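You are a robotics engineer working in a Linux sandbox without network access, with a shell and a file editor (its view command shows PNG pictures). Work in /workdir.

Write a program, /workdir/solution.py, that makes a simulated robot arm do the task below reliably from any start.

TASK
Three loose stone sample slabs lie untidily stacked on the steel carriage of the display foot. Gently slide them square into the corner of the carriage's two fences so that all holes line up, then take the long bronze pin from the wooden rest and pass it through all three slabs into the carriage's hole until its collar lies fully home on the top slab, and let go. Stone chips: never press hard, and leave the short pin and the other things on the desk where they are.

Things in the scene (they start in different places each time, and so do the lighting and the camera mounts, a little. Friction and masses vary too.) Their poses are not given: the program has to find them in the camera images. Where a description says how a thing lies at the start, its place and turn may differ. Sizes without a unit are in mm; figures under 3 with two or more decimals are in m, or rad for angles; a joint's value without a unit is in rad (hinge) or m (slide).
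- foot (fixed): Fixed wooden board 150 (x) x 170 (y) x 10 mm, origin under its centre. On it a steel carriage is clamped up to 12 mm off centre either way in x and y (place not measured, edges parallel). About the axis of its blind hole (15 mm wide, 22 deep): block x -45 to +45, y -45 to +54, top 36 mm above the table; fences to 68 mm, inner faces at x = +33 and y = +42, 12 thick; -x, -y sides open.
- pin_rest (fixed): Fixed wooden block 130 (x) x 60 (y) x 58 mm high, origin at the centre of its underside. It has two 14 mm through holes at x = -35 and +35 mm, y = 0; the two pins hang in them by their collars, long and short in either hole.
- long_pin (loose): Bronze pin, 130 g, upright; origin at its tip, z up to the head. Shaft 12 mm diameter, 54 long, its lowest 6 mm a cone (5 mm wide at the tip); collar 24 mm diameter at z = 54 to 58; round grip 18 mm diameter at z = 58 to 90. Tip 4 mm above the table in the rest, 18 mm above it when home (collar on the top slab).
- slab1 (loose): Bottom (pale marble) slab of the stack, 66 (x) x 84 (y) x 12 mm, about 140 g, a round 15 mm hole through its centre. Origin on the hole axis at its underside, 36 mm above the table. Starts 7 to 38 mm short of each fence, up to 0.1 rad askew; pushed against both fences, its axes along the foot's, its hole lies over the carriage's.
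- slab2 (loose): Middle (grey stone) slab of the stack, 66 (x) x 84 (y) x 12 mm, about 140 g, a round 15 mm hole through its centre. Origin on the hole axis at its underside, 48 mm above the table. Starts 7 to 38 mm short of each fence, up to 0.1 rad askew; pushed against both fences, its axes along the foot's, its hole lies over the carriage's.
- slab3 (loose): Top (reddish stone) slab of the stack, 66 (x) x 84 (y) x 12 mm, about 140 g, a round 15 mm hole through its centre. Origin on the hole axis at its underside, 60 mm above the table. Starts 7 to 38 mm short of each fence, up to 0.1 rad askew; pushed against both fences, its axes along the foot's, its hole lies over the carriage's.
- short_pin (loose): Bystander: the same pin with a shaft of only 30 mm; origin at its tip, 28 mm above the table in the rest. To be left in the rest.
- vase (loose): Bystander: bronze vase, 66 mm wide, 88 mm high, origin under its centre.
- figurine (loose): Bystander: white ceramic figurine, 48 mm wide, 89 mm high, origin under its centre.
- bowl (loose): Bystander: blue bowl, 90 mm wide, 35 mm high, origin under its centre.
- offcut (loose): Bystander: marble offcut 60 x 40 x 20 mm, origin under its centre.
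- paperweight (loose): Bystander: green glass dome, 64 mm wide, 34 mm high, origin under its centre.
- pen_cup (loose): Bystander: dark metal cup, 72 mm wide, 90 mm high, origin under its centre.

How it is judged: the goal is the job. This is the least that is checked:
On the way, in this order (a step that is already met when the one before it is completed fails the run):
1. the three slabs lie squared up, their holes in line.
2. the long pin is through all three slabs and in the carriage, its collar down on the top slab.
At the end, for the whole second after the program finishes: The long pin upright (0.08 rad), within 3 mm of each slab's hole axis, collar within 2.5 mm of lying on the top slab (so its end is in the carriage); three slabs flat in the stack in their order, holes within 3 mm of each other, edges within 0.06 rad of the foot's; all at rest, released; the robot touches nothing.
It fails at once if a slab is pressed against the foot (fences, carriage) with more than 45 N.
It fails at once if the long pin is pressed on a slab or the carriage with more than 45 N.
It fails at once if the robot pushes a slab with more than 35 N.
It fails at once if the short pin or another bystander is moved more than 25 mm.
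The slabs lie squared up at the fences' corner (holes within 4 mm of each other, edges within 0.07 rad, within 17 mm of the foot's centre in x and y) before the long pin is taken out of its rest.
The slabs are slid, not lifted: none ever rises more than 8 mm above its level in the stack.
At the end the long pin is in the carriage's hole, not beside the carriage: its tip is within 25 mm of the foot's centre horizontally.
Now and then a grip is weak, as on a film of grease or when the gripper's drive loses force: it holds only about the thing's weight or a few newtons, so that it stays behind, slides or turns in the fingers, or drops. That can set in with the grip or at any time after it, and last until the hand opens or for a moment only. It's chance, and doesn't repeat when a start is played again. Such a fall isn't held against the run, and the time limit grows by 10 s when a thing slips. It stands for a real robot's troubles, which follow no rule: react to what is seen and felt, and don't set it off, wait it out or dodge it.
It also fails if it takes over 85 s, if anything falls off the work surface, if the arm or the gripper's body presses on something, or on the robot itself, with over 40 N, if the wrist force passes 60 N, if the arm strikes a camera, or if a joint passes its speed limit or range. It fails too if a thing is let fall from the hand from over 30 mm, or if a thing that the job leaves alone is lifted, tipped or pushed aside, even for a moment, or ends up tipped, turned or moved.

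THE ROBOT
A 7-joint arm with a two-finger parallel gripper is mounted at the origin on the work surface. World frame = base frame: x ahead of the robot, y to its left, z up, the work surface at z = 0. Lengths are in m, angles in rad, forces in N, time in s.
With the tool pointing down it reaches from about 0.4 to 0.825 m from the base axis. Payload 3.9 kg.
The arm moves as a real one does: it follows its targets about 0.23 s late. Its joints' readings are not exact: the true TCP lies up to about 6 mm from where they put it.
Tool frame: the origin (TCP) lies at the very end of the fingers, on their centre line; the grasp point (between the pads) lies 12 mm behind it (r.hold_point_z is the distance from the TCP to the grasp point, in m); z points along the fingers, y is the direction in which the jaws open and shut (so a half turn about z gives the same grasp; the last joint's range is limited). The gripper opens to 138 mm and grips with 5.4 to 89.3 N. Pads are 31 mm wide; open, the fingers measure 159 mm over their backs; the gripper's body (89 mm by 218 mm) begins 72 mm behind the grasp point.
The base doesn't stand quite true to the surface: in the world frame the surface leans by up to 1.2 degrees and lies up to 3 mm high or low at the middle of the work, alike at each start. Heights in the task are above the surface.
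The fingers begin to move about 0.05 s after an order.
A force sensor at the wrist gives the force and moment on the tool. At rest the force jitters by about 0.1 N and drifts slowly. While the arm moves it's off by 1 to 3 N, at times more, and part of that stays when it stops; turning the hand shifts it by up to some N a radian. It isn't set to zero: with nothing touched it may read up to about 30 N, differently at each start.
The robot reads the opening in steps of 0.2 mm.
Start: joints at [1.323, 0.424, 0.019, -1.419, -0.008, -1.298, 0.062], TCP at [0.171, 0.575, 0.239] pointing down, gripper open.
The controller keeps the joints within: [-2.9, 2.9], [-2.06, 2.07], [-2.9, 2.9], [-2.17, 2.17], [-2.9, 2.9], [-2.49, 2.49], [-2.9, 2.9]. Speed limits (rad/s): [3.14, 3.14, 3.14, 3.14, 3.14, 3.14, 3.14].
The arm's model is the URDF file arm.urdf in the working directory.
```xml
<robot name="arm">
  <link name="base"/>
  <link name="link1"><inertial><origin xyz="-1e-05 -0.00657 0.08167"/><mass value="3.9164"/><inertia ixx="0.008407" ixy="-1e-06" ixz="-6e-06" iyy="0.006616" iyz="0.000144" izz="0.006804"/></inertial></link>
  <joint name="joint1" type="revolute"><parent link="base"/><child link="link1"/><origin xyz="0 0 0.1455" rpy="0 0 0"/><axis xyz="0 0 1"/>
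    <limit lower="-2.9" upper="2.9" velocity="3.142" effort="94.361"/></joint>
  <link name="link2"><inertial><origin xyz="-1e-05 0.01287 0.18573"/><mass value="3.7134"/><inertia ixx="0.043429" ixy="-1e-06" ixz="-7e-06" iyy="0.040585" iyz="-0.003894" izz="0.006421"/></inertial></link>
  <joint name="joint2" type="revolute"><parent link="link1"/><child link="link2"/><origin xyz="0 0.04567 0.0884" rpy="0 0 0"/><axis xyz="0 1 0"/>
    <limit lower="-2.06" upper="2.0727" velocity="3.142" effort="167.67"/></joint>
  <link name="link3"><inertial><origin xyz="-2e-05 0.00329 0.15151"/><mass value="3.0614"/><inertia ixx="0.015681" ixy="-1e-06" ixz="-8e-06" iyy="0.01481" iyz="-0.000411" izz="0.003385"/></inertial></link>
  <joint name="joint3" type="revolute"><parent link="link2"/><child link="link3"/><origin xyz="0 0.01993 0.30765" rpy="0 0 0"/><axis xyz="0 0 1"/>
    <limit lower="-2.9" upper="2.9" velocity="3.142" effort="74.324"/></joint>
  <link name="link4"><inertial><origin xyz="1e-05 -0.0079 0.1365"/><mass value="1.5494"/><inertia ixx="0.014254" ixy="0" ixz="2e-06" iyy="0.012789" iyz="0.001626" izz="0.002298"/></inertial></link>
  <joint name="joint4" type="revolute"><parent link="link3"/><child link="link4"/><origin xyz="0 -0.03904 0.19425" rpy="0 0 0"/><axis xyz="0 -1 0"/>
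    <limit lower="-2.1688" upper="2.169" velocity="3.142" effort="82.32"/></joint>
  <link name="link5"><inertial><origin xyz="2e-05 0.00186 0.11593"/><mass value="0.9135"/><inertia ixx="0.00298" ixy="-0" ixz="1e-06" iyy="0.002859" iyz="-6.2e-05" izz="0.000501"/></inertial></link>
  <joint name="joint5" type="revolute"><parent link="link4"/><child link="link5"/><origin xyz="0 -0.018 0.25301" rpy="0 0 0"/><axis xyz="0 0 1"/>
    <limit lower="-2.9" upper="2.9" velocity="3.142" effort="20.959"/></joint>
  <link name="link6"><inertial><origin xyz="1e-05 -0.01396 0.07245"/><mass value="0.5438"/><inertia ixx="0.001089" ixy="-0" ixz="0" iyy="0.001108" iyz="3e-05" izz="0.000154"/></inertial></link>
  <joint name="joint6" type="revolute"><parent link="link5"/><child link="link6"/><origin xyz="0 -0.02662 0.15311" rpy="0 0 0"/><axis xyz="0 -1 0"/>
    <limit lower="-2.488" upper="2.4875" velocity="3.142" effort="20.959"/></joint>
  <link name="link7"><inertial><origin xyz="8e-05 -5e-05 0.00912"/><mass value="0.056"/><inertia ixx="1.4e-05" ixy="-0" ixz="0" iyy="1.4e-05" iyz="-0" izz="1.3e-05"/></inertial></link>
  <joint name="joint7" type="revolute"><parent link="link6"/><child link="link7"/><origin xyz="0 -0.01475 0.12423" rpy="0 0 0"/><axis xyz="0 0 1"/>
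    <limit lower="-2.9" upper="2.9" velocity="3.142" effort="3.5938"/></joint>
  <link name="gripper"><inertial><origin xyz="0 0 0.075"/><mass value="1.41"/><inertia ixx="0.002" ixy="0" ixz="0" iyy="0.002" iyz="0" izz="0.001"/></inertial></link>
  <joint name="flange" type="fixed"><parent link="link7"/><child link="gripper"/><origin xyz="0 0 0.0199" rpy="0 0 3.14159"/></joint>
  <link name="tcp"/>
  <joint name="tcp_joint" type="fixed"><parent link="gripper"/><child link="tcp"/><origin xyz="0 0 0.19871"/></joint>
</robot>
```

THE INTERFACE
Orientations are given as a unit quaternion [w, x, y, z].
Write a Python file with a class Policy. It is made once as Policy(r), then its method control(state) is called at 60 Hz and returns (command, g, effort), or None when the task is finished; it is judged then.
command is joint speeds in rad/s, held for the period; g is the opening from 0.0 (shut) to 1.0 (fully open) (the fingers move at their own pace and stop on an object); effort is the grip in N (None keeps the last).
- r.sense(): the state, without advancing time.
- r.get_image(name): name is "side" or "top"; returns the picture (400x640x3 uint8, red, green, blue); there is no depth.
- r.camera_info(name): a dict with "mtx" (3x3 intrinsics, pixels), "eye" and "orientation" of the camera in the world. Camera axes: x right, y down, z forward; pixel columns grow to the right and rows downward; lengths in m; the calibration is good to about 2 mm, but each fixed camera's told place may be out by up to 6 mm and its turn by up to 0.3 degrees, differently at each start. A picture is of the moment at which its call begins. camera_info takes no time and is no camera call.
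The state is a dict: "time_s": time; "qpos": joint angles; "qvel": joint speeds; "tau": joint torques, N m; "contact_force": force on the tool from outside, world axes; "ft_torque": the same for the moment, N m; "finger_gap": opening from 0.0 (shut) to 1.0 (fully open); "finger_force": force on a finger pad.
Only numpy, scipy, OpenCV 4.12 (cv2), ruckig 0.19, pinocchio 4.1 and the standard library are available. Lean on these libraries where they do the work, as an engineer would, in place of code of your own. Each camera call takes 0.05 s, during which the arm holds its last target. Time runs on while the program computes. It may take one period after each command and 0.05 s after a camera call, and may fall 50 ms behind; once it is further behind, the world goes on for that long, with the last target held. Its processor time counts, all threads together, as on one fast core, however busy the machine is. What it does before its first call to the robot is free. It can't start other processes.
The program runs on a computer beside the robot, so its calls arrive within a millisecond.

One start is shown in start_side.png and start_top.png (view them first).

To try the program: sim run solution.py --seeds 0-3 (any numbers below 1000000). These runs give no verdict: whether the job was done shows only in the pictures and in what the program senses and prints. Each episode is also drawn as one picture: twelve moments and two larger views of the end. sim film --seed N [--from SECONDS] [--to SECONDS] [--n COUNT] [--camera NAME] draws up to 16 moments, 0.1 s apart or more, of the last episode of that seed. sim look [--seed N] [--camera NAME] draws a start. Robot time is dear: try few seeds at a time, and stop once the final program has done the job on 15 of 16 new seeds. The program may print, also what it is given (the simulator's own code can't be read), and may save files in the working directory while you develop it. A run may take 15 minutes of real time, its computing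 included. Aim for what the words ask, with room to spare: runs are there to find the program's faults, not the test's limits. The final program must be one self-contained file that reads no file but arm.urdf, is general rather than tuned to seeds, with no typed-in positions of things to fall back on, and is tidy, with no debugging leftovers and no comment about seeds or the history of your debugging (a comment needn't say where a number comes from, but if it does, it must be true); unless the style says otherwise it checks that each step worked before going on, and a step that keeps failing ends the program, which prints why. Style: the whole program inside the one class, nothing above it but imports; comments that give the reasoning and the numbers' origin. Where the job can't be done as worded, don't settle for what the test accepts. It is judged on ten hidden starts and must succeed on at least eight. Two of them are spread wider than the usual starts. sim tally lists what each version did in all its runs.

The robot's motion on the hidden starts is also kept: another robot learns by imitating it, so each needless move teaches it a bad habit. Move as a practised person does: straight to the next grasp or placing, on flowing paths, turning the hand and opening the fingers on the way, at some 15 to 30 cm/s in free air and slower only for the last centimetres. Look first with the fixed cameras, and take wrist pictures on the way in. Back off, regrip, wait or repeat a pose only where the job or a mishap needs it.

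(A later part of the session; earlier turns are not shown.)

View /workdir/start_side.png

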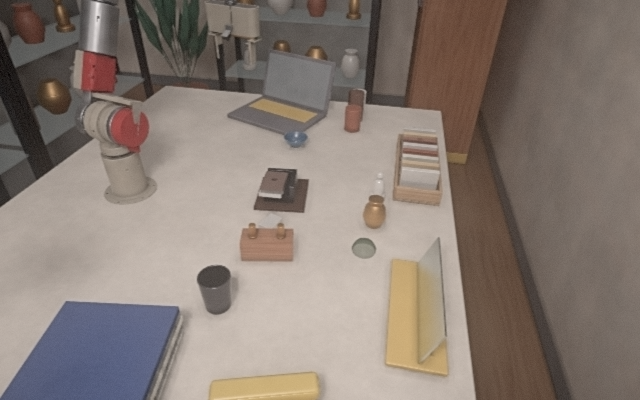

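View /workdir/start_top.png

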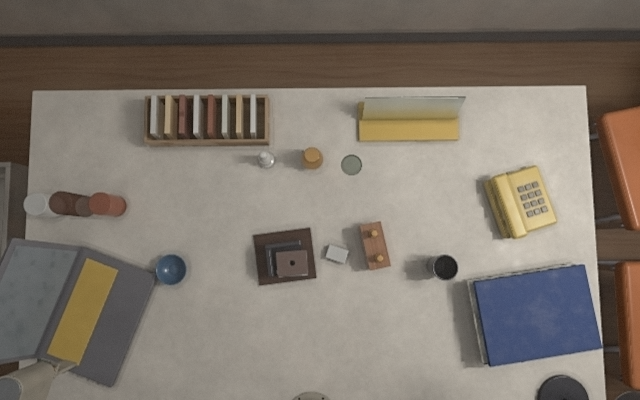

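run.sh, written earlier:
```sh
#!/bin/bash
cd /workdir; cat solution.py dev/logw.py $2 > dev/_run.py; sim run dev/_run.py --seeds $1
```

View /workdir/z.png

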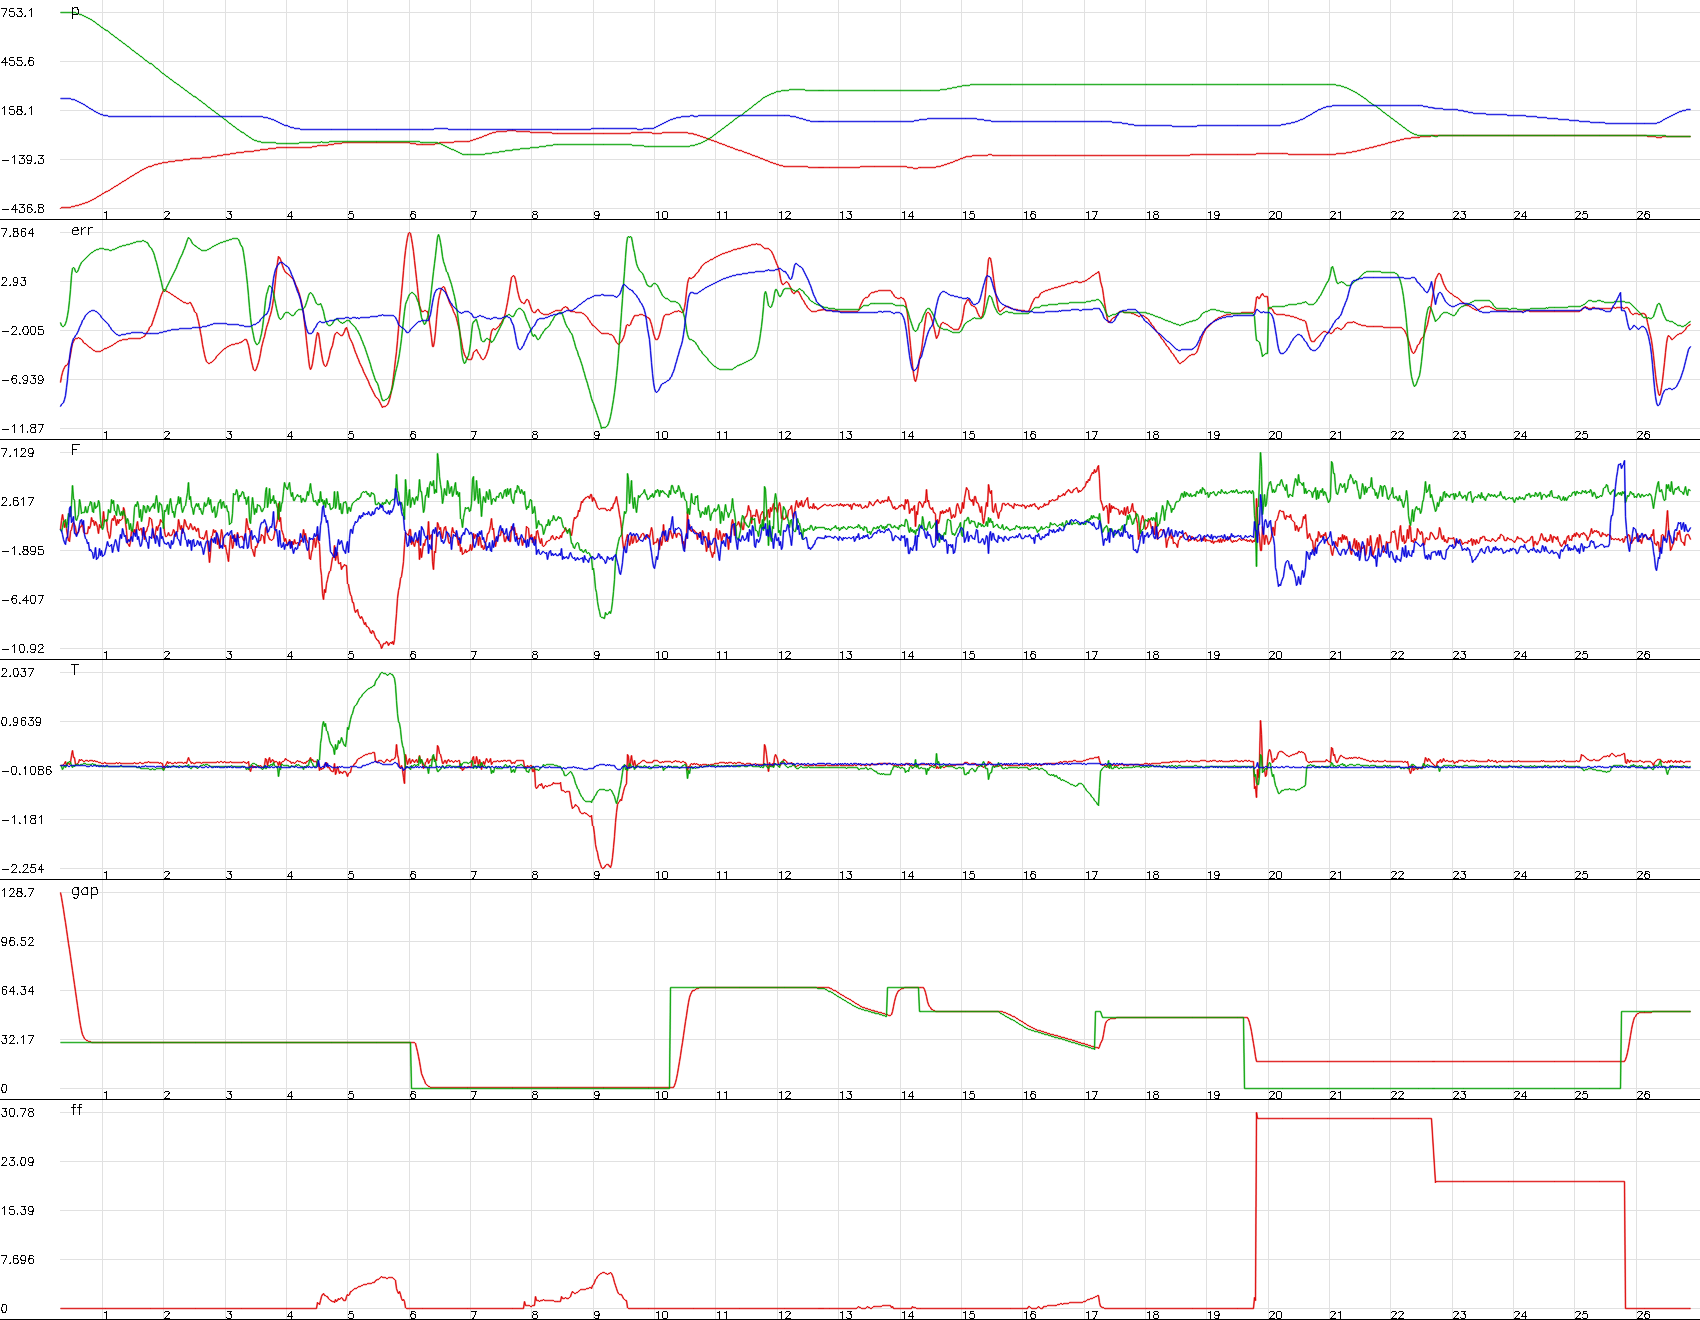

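```bash
cd /workdir; python3 - <<'E'
s=open('solution.py').read()
s=s.replace("""            self.pins += centre - self.pins[index]
""","""            self.pins += centre - self.pins[index]
            # The hand swerves inwards as it starts to rise; centring it keeps the pad off the pin.
            yield from self.move(xy=centre - 0.004 * self.outward, speed=0.1, within=0.004)
""")
open('solution.py','w').write(s)
E
dev/run.sh 12-19 | cut -c1-230
```

```text
seed 12: ran (24.27 s, 0.1 s of it while the program computed)
  peaks (forces smoothed over 0.04 s; joint_speed as a share of its limit): {'wrist_N': 19.58, 'joint_speed': 0.58}
  printed:
    t 4.4 shift [ 0.3 -0.1] F 14.8 local [-48.2  -6.   40.6] car 0.526 0.196 -0.22 el 0.0
    t 7.3 shift [-1.4 -6.4] F 15.6 local [  1.2 -60.1  41.9] car 0.526 0.196 -0.22 el 0.0
    square True [0.4 1. ] -0.000 0.98
    t 13.2 nudge True err -1.3 max travel 3.2 mingap 33 0.0:0.0 -0.1:0.0 -0.3:0.0 -0.2:0.0 -0.1:0.2 -0.2:0.0 -0.1:0.2 0.0:0.5 0.3:0.7 0.4:0.8 0.6:0.8 0.8:1.1 1.0:1.4 1.2:1.4 1.4:1.6 1.6:1.7 1.8:1.8 2.1:1.8 2.5:1.7 2.8:1.7 2.9:2.2 
    t 18.7 in hand [ 0.2  0.  60.5]
    t 22.9 insert True depth 53.6 entry [ -0.2  -0.1 133.7] seat [ 0.9  0.5 77.8] Fmax [1.7 1.  9.3] T [0.4 1.9]
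    The pin is home.
    log runs/s_219863_24188.pkl
seed 13: ran (25.13 s, 0.1 s of it while the program computed)
  peaks (forces smoothed over 0.04 s; joint_speed as a share of its limit): {'wrist_N': 15.23, 'joint_speed': 0.58}
  printed:
    t 4.0 shift [-0.2  0. ] F 10.8 local [-48.7 -15.1  41.1] car 0.421 0.297 -0.16 el -0.3
    t 6.8 shift [-1.4 -8.6] F 9.2 local [  1.  -62.2  41.2] car 0.420 0.297 -0.16 el -0.3
    square True [-2.3 -0.4] 0.001 0.81
    t 13.4 nudge True err -7.8 max travel 3.4 mingap 21 0.0:0.0 -0.0:0.0 -0.2:0.0 -0.2:0.0 0.0:0.3 0.2:0.7 0.4:0.7 0.5:0.7 0.8:0.8 1.0:1.1 1.3:1.2 1.5:1.2 1.9:1.3 2.1:1.3 2.5:1.2 2.7:1.3 3.0:1.6 3.0:1.8 3.1:2.2 3.1:2.6 3.2:3.0 3.3
    t 19.5 in hand [ 0.   0.  60.5]
    t 23.7 insert True depth 55.1 entry [  0.1  -0.4 133.9] seat [ 1.3  1.3 76.5] Fmax [ 2.6  1.8 10.5] T [1.6 2.4]
    The pin is home.
    log runs/s_219858_24187.pkl
seed 14: ran (22.63 s, 0.1 s of it while the program computed)
  peaks (forces smoothed over 0.04 s; joint_speed as a share of its limit): {'wrist_N': 16.14, 'joint_speed': 0.58}
  printed:
    t 4.5 shift [-3.8 -1. ] F 9.7 local [-52.5 -23.8  40.7] car 0.647 0.103 0.26 el 0.0
    t 7.6 shift [ 2.3 -8.3] F 15.5 local [ -3.  -62.1  41.2] car 0.643 0.102 0.26 el 0.0
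    square True [-0.2  1.4] -0.029 0.83
    t 12.6 nudge True err 1.6 max travel 3.3 mingap 44 0.0:0.3 -0.1:0.0 -0.3:0.0 -0.1:0.0 0.0:0.3 0.3:0.6 0.6:0.8 1.0:1.3 1.3:1.7 1.7:1.9 2.3:1.7 2.8:1.9 2.9:2.4 3.0:2.9 3.1:3.5 3.2:4.1 2.9:0.9
    t 17.6 in hand [ 0.1  0.  60.5]
    t 21.2 insert False depth 41.0 entry [ -0.2   0.  133.8] seat [-2.2 -0.7 88.4] Fmax [ 2.1  0.7 11.7] T [0.5 2.8]
    Giving up: the pin slipped
    log runs/s_219852_24189.pkl
seed 15: ran (28.82 s, 0.09 s of it while the program computed)
  peaks (forces smoothed over 0.04 s; joint_speed as a share of its limit): {'wrist_N': 17.18, 'joint_speed': 0.58}
  printed:
    t 5.4 shift [-4.9  1.6] F 9.9 local [-53.7 -27.3  40.9] car 0.502 -0.203 -0.31 el 0.0
    t 9.2 shift [-1.4 -4.5] F 15.7 local [ -1.7 -58.2  42.2] car 0.497 -0.201 -0.31 el 0.0
    square True [-3.   0.6] -0.006 0.97
    t 14.3 nudge False err 5.4 max travel 1.5 mingap 53 0.0:0.4 -0.1:0.1 -0.2:0.0 0.0:0.4 0.2:0.5 0.6:0.6 0.8:0.6 1.2:0.6 1.4:0.6 0.2:0.3
    t 18.1 nudge True err -1.4 max travel 3.3 mingap 25 0.0:0.2 -0.0:0.1 -0.3:0.0 -0.1:0.0 -0.0:0.2 -0.0:0.2 0.2:0.4 0.3:0.7 0.5:0.7 0.8:0.7 0.9:0.9 1.1:1.1 1.4:1.1 1.8:1.1 2.0:1.2 2.3:1.2 2.6:1.3 2.7:1.5 2.8:1.8 2.9:2.2 3.0:2.6 3
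    t 23.5 in hand [ 0.3  0.  60.5]
    t 27.4 insert False depth 41.5 entry [ -0.6  -1.2 133.9] seat [-1.1  0.3 88.6] Fmax [ 0.7  1.6 11.5] T [0.6 0.7]
    Giving up: the pin slipped
    log runs/s_219863_24191.pkl
seed 16: ran (24.73 s, 0.1 s of it while the program computed)
  peaks (forces smoothed over 0.04 s; joint_speed as a share of its limit): {'wrist_N': 12.08, 'joint_speed': 0.58}
  printed:
    t 4.8 shift [-5.8 -0.6] F 9.3 local [-54.4  -5.8  40.8] car 0.458 -0.082 0.11 el -0.5
    t 8.3 shift [-0.3  3.1] F 10.8 local [  0.8 -50.4  42.4] car 0.452 -0.082 0.11 el -0.5
    square True [-2.5  2.3] -0.015 0.92
    t 12.7 nudge False err 8.4 max travel 1.5 mingap 58 0.0:0.2 -0.1:0.0 -0.2:0.0 -0.2:0.0 0.0:0.4 0.1:0.3 0.2:0.5 0.5:0.6 0.8:0.6 1.0:0.7 1.3:0.7 1.1:0.2
    t 16.4 nudge True err -1.1 max travel 3.3 mingap 25 0.0:0.1 -0.1:0.0 -0.5:0.0 -0.6:0.0 -0.4:0.0 -0.0:0.0 0.1:0.3 0.3:0.6 0.5:0.8 0.8:0.9 0.9:1.0 1.0:1.2 1.2:1.4 1.4:1.5 1.6:1.6 1.9:1.8 2.1:1.8 2.5:1.8 2.7:1.8 2.9:2.2 3.0:2.7 3
    t 21.3 in hand [ 0.1  0.  60.5]
    t 23.3 insert False depth 0.7 entry [ -0.2   0.2 133.8] seat [  0.4  -0.2 130.2] Fmax [ 1.   0.7 10.4] T [0.2 0.3]
    Giving up: the pin slipped
    log runs/s_219890_24964.pkl
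seed 17: ran (30.55 s, 0.1 s of it while the program computed)
  peaks (forces smoothed over 0.04 s; joint_speed as a share of its limit): {'wrist_N': 17.54, 'joint_speed': 0.58}
  printed:
    t 5.8 shift [ 5.9 -0.6] F 10.2 local [-42.5 -15.7  40.9] car 0.472 -0.222 -0.10 el 0.0
    t 9.0 shift [-0.9 -8.9] F 16.3 local [ -0.2 -62.4  42.6] car 0.478 -0.223 -0.10 el 0.0
    square True [-2.9 -1.3] -0.002 1.00
    t 14.8 nudge False err 2.1 max travel 1.6 mingap 45 0.0:0.2 0.0:0.2 -0.3:0.0 -0.0:0.1 -0.0:0.2 0.1:0.4 0.4:0.6 0.7:0.6 1.0:0.6 1.2:0.6 1.6:0.7
    t 18.6 nudge True err -1.4 max travel 3.4 mingap 24 0.0:0.4 -0.1:0.2 -0.4:0.0 -0.2:0.0 -0.0:0.2 -0.1:0.0 0.0:0.3 0.2:0.5 0.5:0.6 0.8:0.9 0.8:0.8 1.0:0.9 1.3:1.0 1.6:1.0 1.9:1.0 2.2:1.0 2.6:1.1 2.7:1.3 2.9:1.7 3.0:2.0 3.1:2.4 3
    t 24.8 in hand [ 0.4  0.  60.5]
    t 29.1 insert True depth 54.5 entry [ -0.7  -0.7 133.9] seat [ 2.9  1.8 77.1] Fmax [4.2 1.6 9.3] T [1.4 5.2]
    The pin is home.
    log runs/s_219909_25047.pkl
seed 18: ran (27.55 s, 0.17 s of it while the program computed)
  peaks (forces smoothed over 0.04 s; joint_speed as a share of its limit): {'wrist_N': 13.31, 'joint_speed': 0.58}
  printed:
    t 4.0 shift [ 1.3 -0.4] F 9.8 local [-47.2 -14.7  40.7] car 0.612 0.187 -0.28 el 0.0
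    t 7.1 shift [-1.5 -5.1] F 11.0 local [ -0.3 -58.8  41.3] car 0.613 0.186 -0.28 el 0.0
    square True [0.5 1.9] -0.011 0.78
    t 13.0 nudge False err -3.3 max travel 1.5 mingap 33 0.0:0.3 -0.0:0.1 -0.3:0.0 -0.1:0.0 -0.1:0.1 -0.0:0.2 0.0:0.2 0.2:0.6 0.5:0.6 0.7:0.6 0.9:0.7 1.2:0.7 1.5:0.8
    t 16.6 nudge True err -0.9 max travel 3.2 mingap 26 0.0:0.4 -0.1:0.0 -0.3:0.0 -0.0:0.1 -0.1:0.0 0.1:0.6 0.3:0.8 0.5:0.8 0.7:0.8 0.8:1.1 1.1:1.3 1.2:1.5 1.4:1.6 1.6:1.7 1.9:1.8 2.1:1.8 2.5:1.7 2.7:1.9 2.9:2.4 3.0:2.7 3.1:3.2 3.
    t 21.9 in hand [ 0.   0.  60.5]
    t 26.1 insert True depth 54.9 entry [ -0.2   0.2 133.8] seat [-1.1 -1.8 75.6] Fmax [1.9 1.  9.3] T [1.3 1.8]
    The pin is home.
    log runs/s_219910_25334.pkl
seed 19: ran (21.53 s, 0.1 s of it while the program computed)
  peaks (forces smoothed over 0.04 s; joint_speed as a share of its limit): {'wrist_N': 15.99, 'joint_speed': 0.58}
  printed:
    t 4.2 shift [-1.2  0.4] F 9.6 local [-49.8 -32.1  41. ] car 0.432 0.214 -0.29 el -0.9
    t 7.3 shift [-2.4 -7.8] F 11.6 local [  0.  -61.6  41.1] car 0.431 0.215 -0.29 el -0.9
    square True [-4.3  0.2] 0.010 0.97
    t 13.1 nudge False err -1.9 max travel 1.5 mingap 39 0.0:0.1 0.1:0.2 -0.0:0.0 0.2:0.5 0.4:0.6 0.8:0.6 1.0:0.6 1.3:0.6 1.1:0.2
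    t 16.9 nudge True err -0.6 max travel 3.3 mingap 29 0.0:0.4 -0.1:0.0 -0.0:0.5 0.3:0.6 0.6:0.7 0.9:0.8 1.2:1.0 1.4:1.0 1.6:1.0 1.9:1.0 2.2:1.0 2.5:1.0 2.6:1.3 2.8:1.7 2.9:2.0 3.0:2.4 3.0:2.8 3.1:3.3 3.2:3.8 3.1:1.7
    Giving up: the pin slipped
    log runs/s_219916_25337.pkl
seed 12 drawn, picture: /workdir/pics/film_49_12.png
seed 13 drawn, picture: /workdir/pics/film_49_13.png
seed 14 drawn, picture: /workdir/pics/film_49_14.png
seed 15 drawn, picture: /workdir/pics/film_49_15.png
seed 16 drawn, picture: /workdir/pics/film_49_16.png
seed 17 drawn, picture: /workdir/pics/film_49_17.png
seed 18 drawn, picture: /workdir/pics/film_49_18.png
seed 19 drawn, picture: /workdir/pics/film_49_19.png
8 run
```

```bash
cd /workdir; cat > dev/views.py <<'E'
import sys,pickle,cv2,numpy as np
def pr(c,P): p=(np.asarray(P)-c[1])@c[0].T;return p[...,:2]/p[...,2:]
rows=[]
for f in sys.argv[1:]:
    L,P=pickle.load(open(f,'rb'));row=[]
    for c,im,cams,(p,R),t,a in P[-4:]:
        u=pr(cams[c],[*a['carriage'][:2],.1])
        T=cv2.resize(cv2.getRectSubPix(im[...,::-1].copy(),(60,80),tuple(map(float,u))),None,fx=4,fy=4,interpolation=cv2.INTER_CUBIC)
        T=np.clip(T*1.2,0,255).astype(np.uint8);cv2.putText(T,'%s %.1f'%(f[-9:-4],t),(2,12),0,.45,(0,255,0));row.append(T)
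    rows.append(np.hstack(row))
if len(rows)%2: rows.append(rows[0]*0)
cv2.imwrite('y.png',np.vstack([np.hstack(rows[i:i+2]) for i in range(0,len(rows),2)]))
E
python3 dev/views.py runs/s_*_{24188,24187,24189,24191,24964,25047,25334,25337}.pkl
python3 - <<'E'
import pickle,glob,numpy as np,sys
sys.path.insert(0,'dev');from plot import plot
pan=[]
for n in(24189,24191,24964,25337):
    L,P=pickle.load(open(glob.glob(f'runs/s_*_{n}.pkl')[0],'rb'));i=np.argmax(L[:,14]>15)-10;M=L[i:i+420];M=np.vstack([M]+[M[-1:]]*(420-len(M)))
    pan+=[(f'{n} ff,gap,z/5',np.c_[M[:,14],M[:,13]*138,M[:,6]*200]),('F',M[:,7:10]-M[0,7:10])]
plot(np.arange(420)/60,pan,H=160)
E
```

View /workdir/y.png

View /workdir/z.png

View /workdir/pics/film_49_19.png

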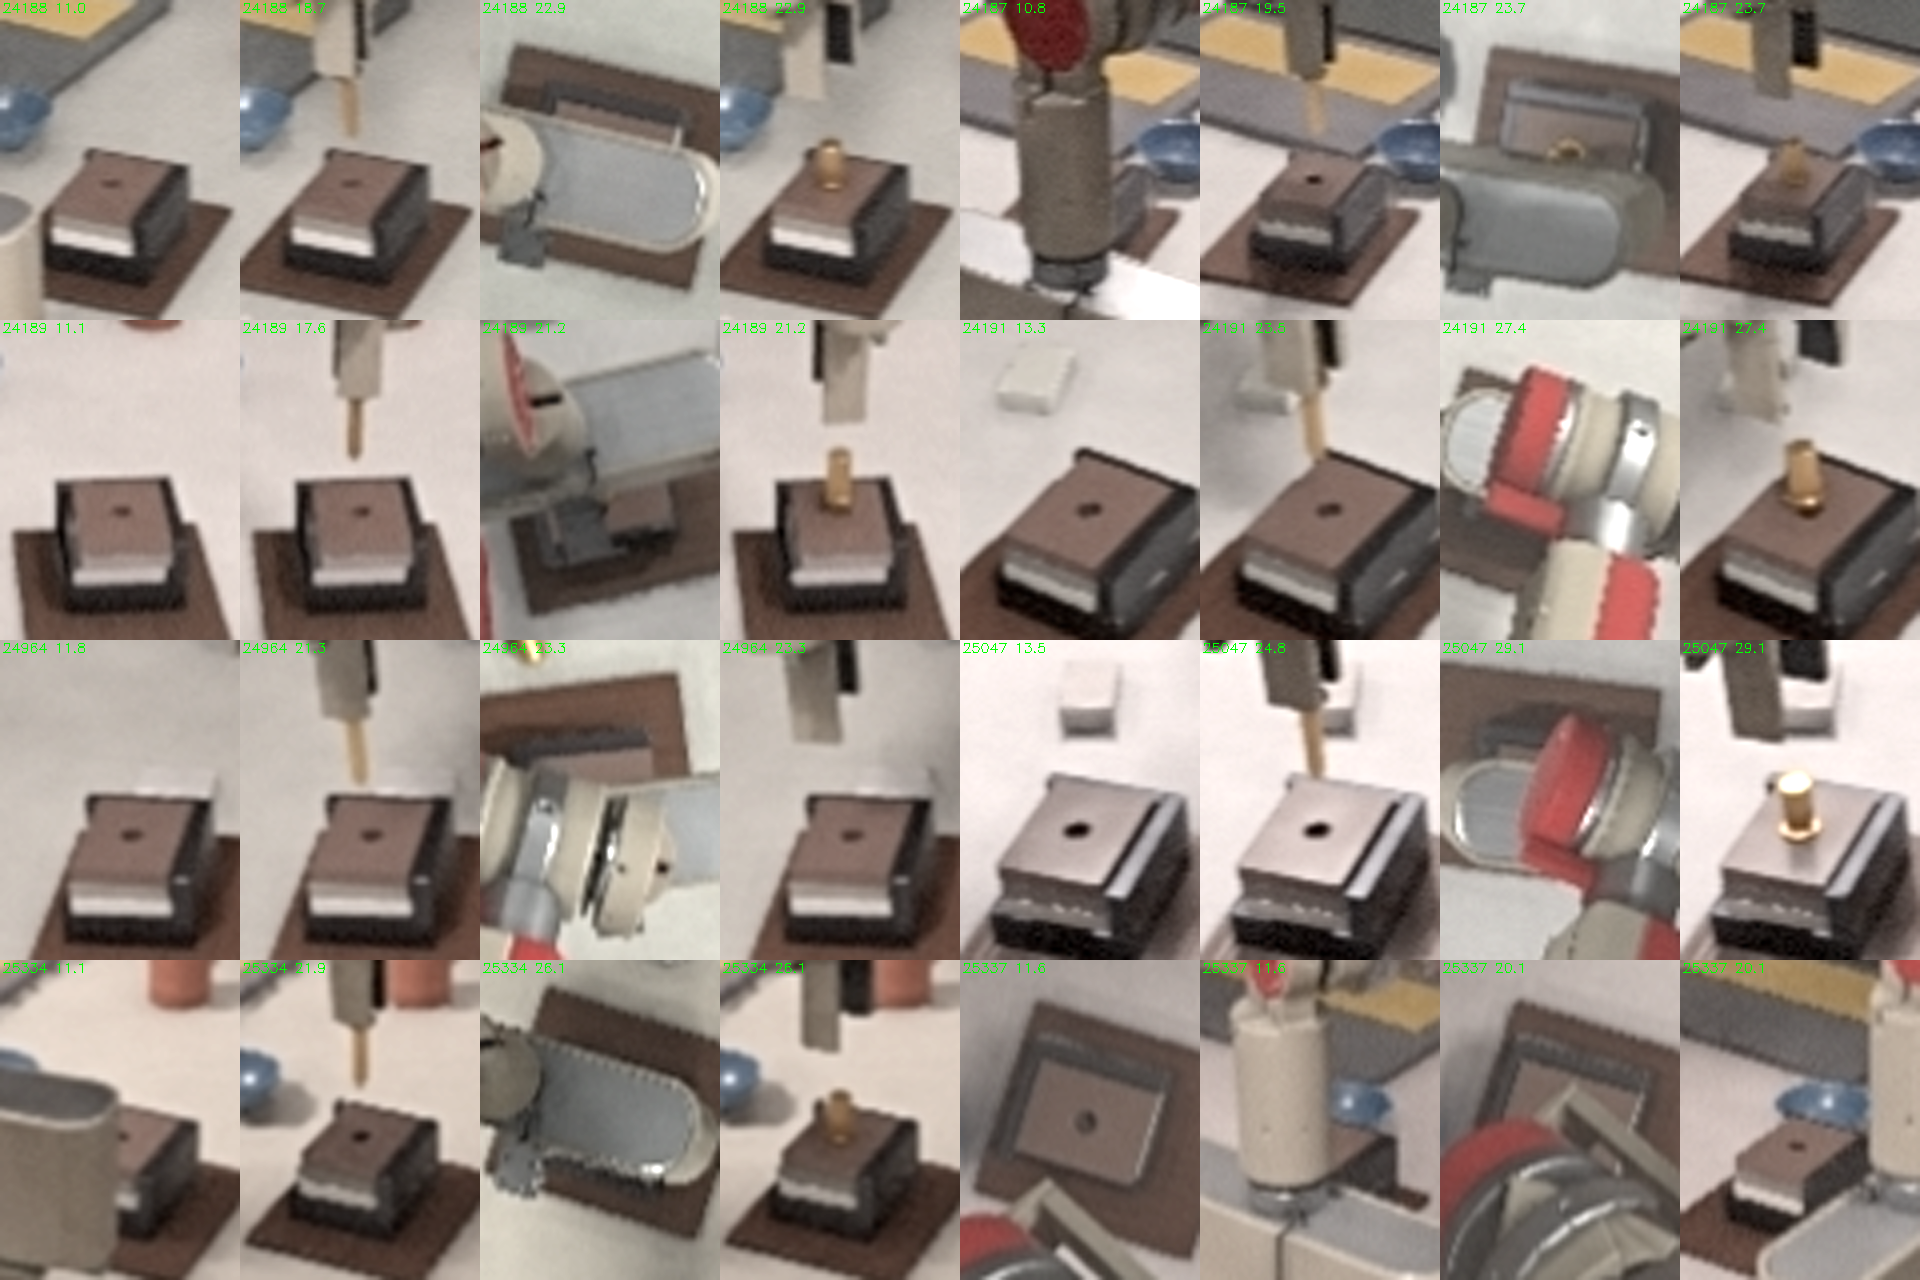

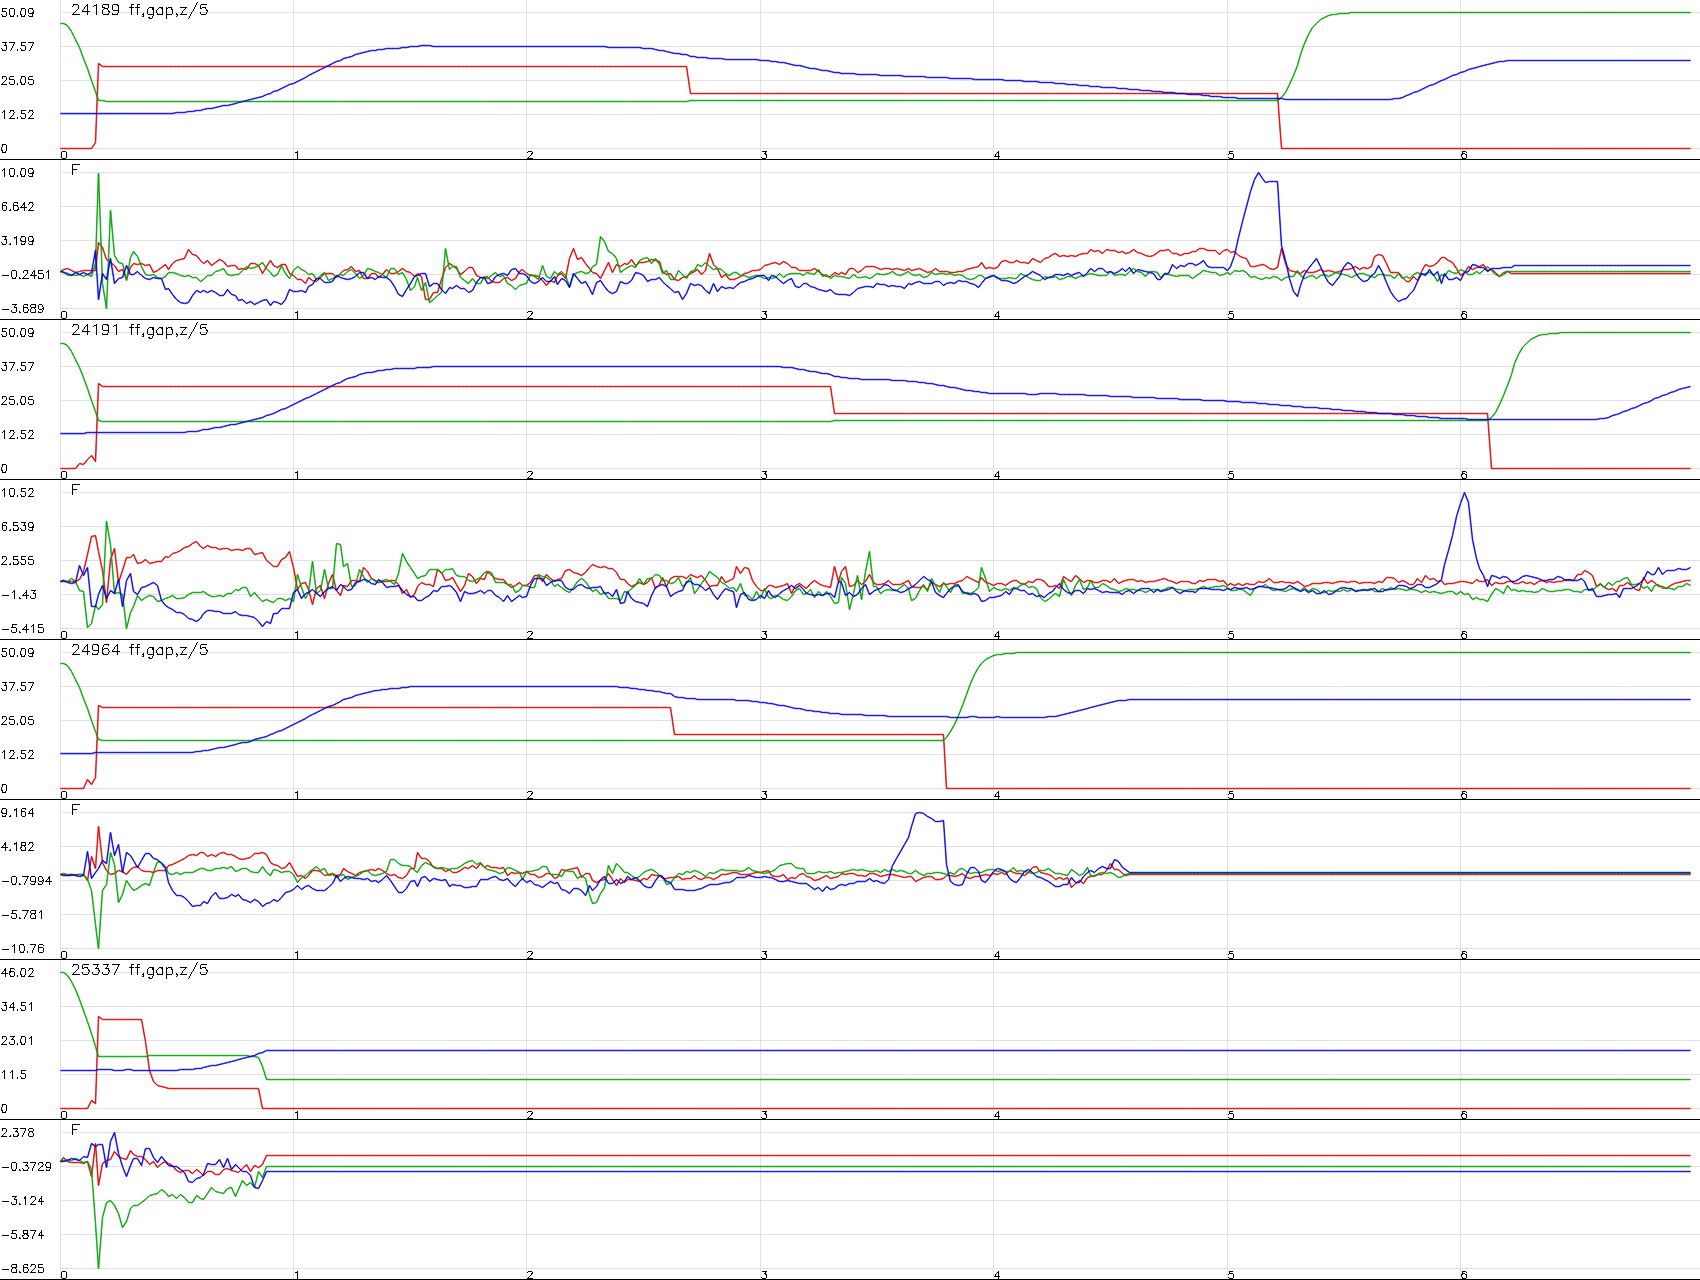

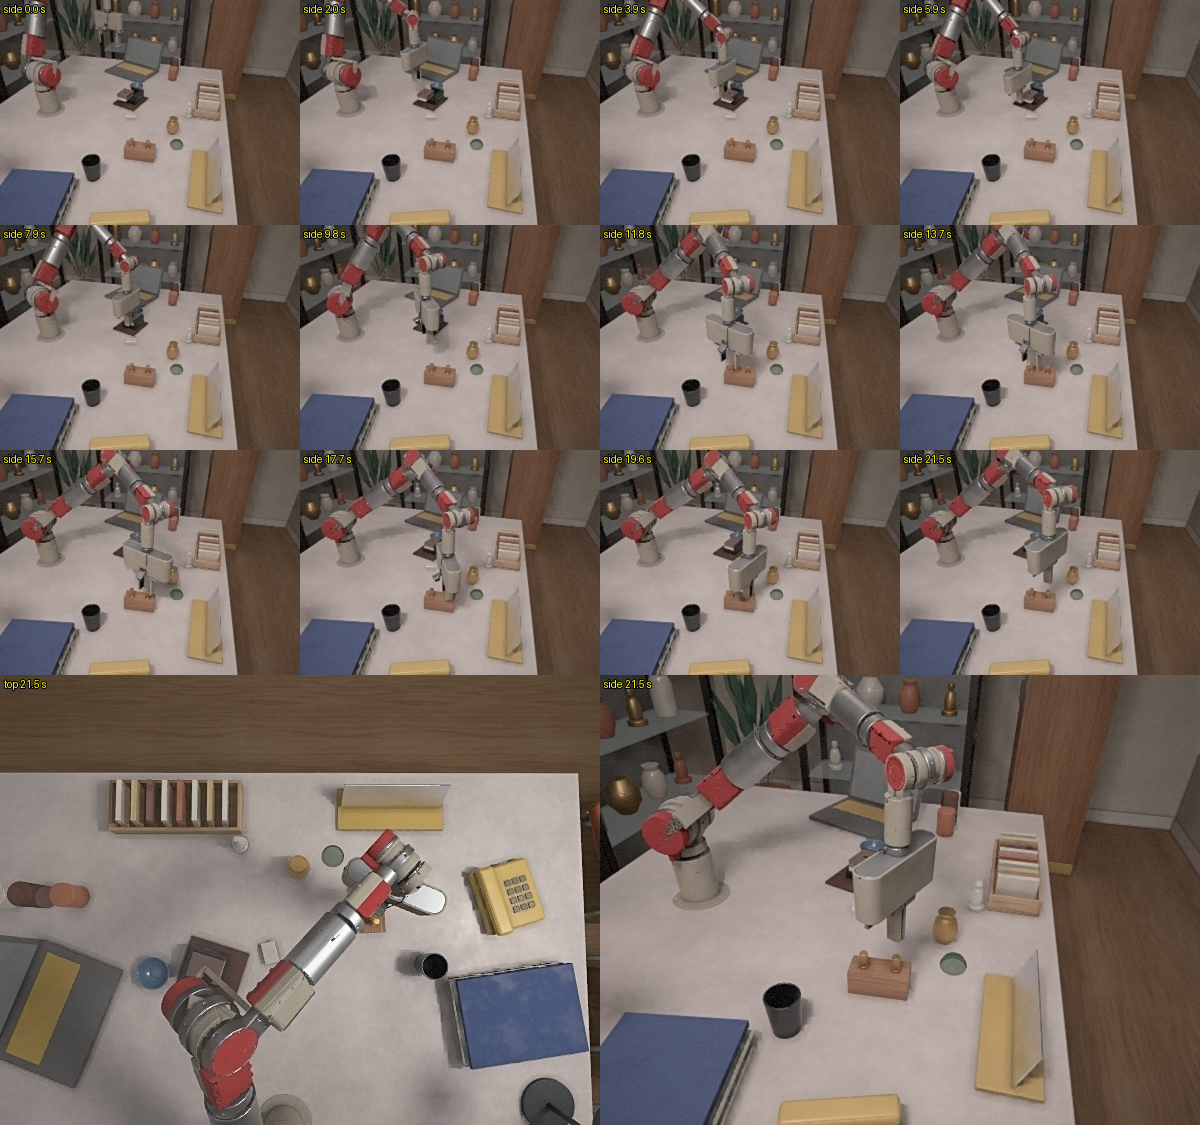

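```bash
cd /workdir; cat > dev/an3.py <<'E'
import sys,pickle,cv2,numpy as np,glob
sys.path.insert(0,'.')
from solution import Policy
np.set_printoptions(precision=1,suppress=True,linewidth=200)
s=Policy(None);o=[]
for f in sys.argv[1:]:
    L,P=pickle.load(open(f,'rb'))
    c,im,cams,(p,R),t,a=P[-3]
    if c!='side' or p[2]<.15: continue
    s.cameras=cams;s.carriage=a['carriage'];img=im.astype(np.float32)
    pose,fit=s.find_slab('side',img,s.carriage)
    # hole only
    grey=np.log(s.plan_view('side',img,s.carriage,.072,56,.001).mean(2)+5)
    off=s.local([*pose[:2],0])
    cams['side'][1][:2]-=pose[:2]-s.carriage[:2]
    lg=np.log(img+5);y=lg[...,1]-lg[...,2]
    X,Z=np.meshgrid(np.arange(-25,26)*.001,np.arange(-10,111)*.001)
    pts=p+X[...,None]*R[:,0]+Z[...,None]*R[:,2]
    v=s.sample('side',y,pts);w=s.sample('side',img,pts)
    cs=[]
    for z0 in(15,25,35,45):
        pr=v[10+z0:10+z0+10].mean(0);pr=np.maximum(pr-(np.median(pr)+pr.max())/2,0);cs.append(pr@X[0]/pr.sum()*1e3)
    print(f,'slab',off*1e3,'%.2f'%fit,'x',np.array(cs))
    o.append(np.hstack([cv2.resize(np.clip(w[...,::-1]*1.2,0,255).astype(np.uint8),None,fx=3,fy=3),cv2.resize(cv2.cvtColor(np.clip(v*400+30,0,255).astype(np.uint8),cv2.COLOR_GRAY2BGR),None,fx=3,fy=3)]))
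o+=[o[0]*0]*(-len(o)%4)
cv2.imwrite('y.png',np.vstack([np.hstack(o[i:i+4]) for i in range(0,len(o),4)]))
E
python3 dev/an3.py runs/s_*_{23267,24188,24187,24189,24191,24964,25047,25334}.pkl
```

View /workdir/y.png

```text
runs/s_219793_23267.pkl slab [ 0.5 -0.5  0. ] 0.78 x [0.3 0.3 0.3 0.5]
runs/s_219863_24188.pkl slab [-11.   12.6   0. ] 0.66 x [-2.  -1.3 -1.  -1. ]
runs/s_219858_24187.pkl slab [-13.3  21.1   0. ] 0.69 x [ 2.8  0.2 -0.5 -0.8]
runs/s_219852_24189.pkl slab [1.6 2.4 0. ] 0.70 x [-4.  -4.2 -4.3 -4.1]
runs/s_219863_24191.pkl slab [0.1 6.3 0. ] 0.98 x [-2.7 -2.6 -2.6 -2.1]
runs/s_219890_24964.pkl slab [ 6.2 -1.8  0. ] 0.73 x [-6.4 -6.4 -6.1 -6.4]
runs/s_219909_25047.pkl slab [-8.4  4.8  0. ] 0.83 x [6.8 6.5 6.1 6. ]
runs/s_219910_25334.pkl slab [-7.4 27.3  0. ] 0.72 x [-5.9 -5.7 -5.5 -5.6]
```

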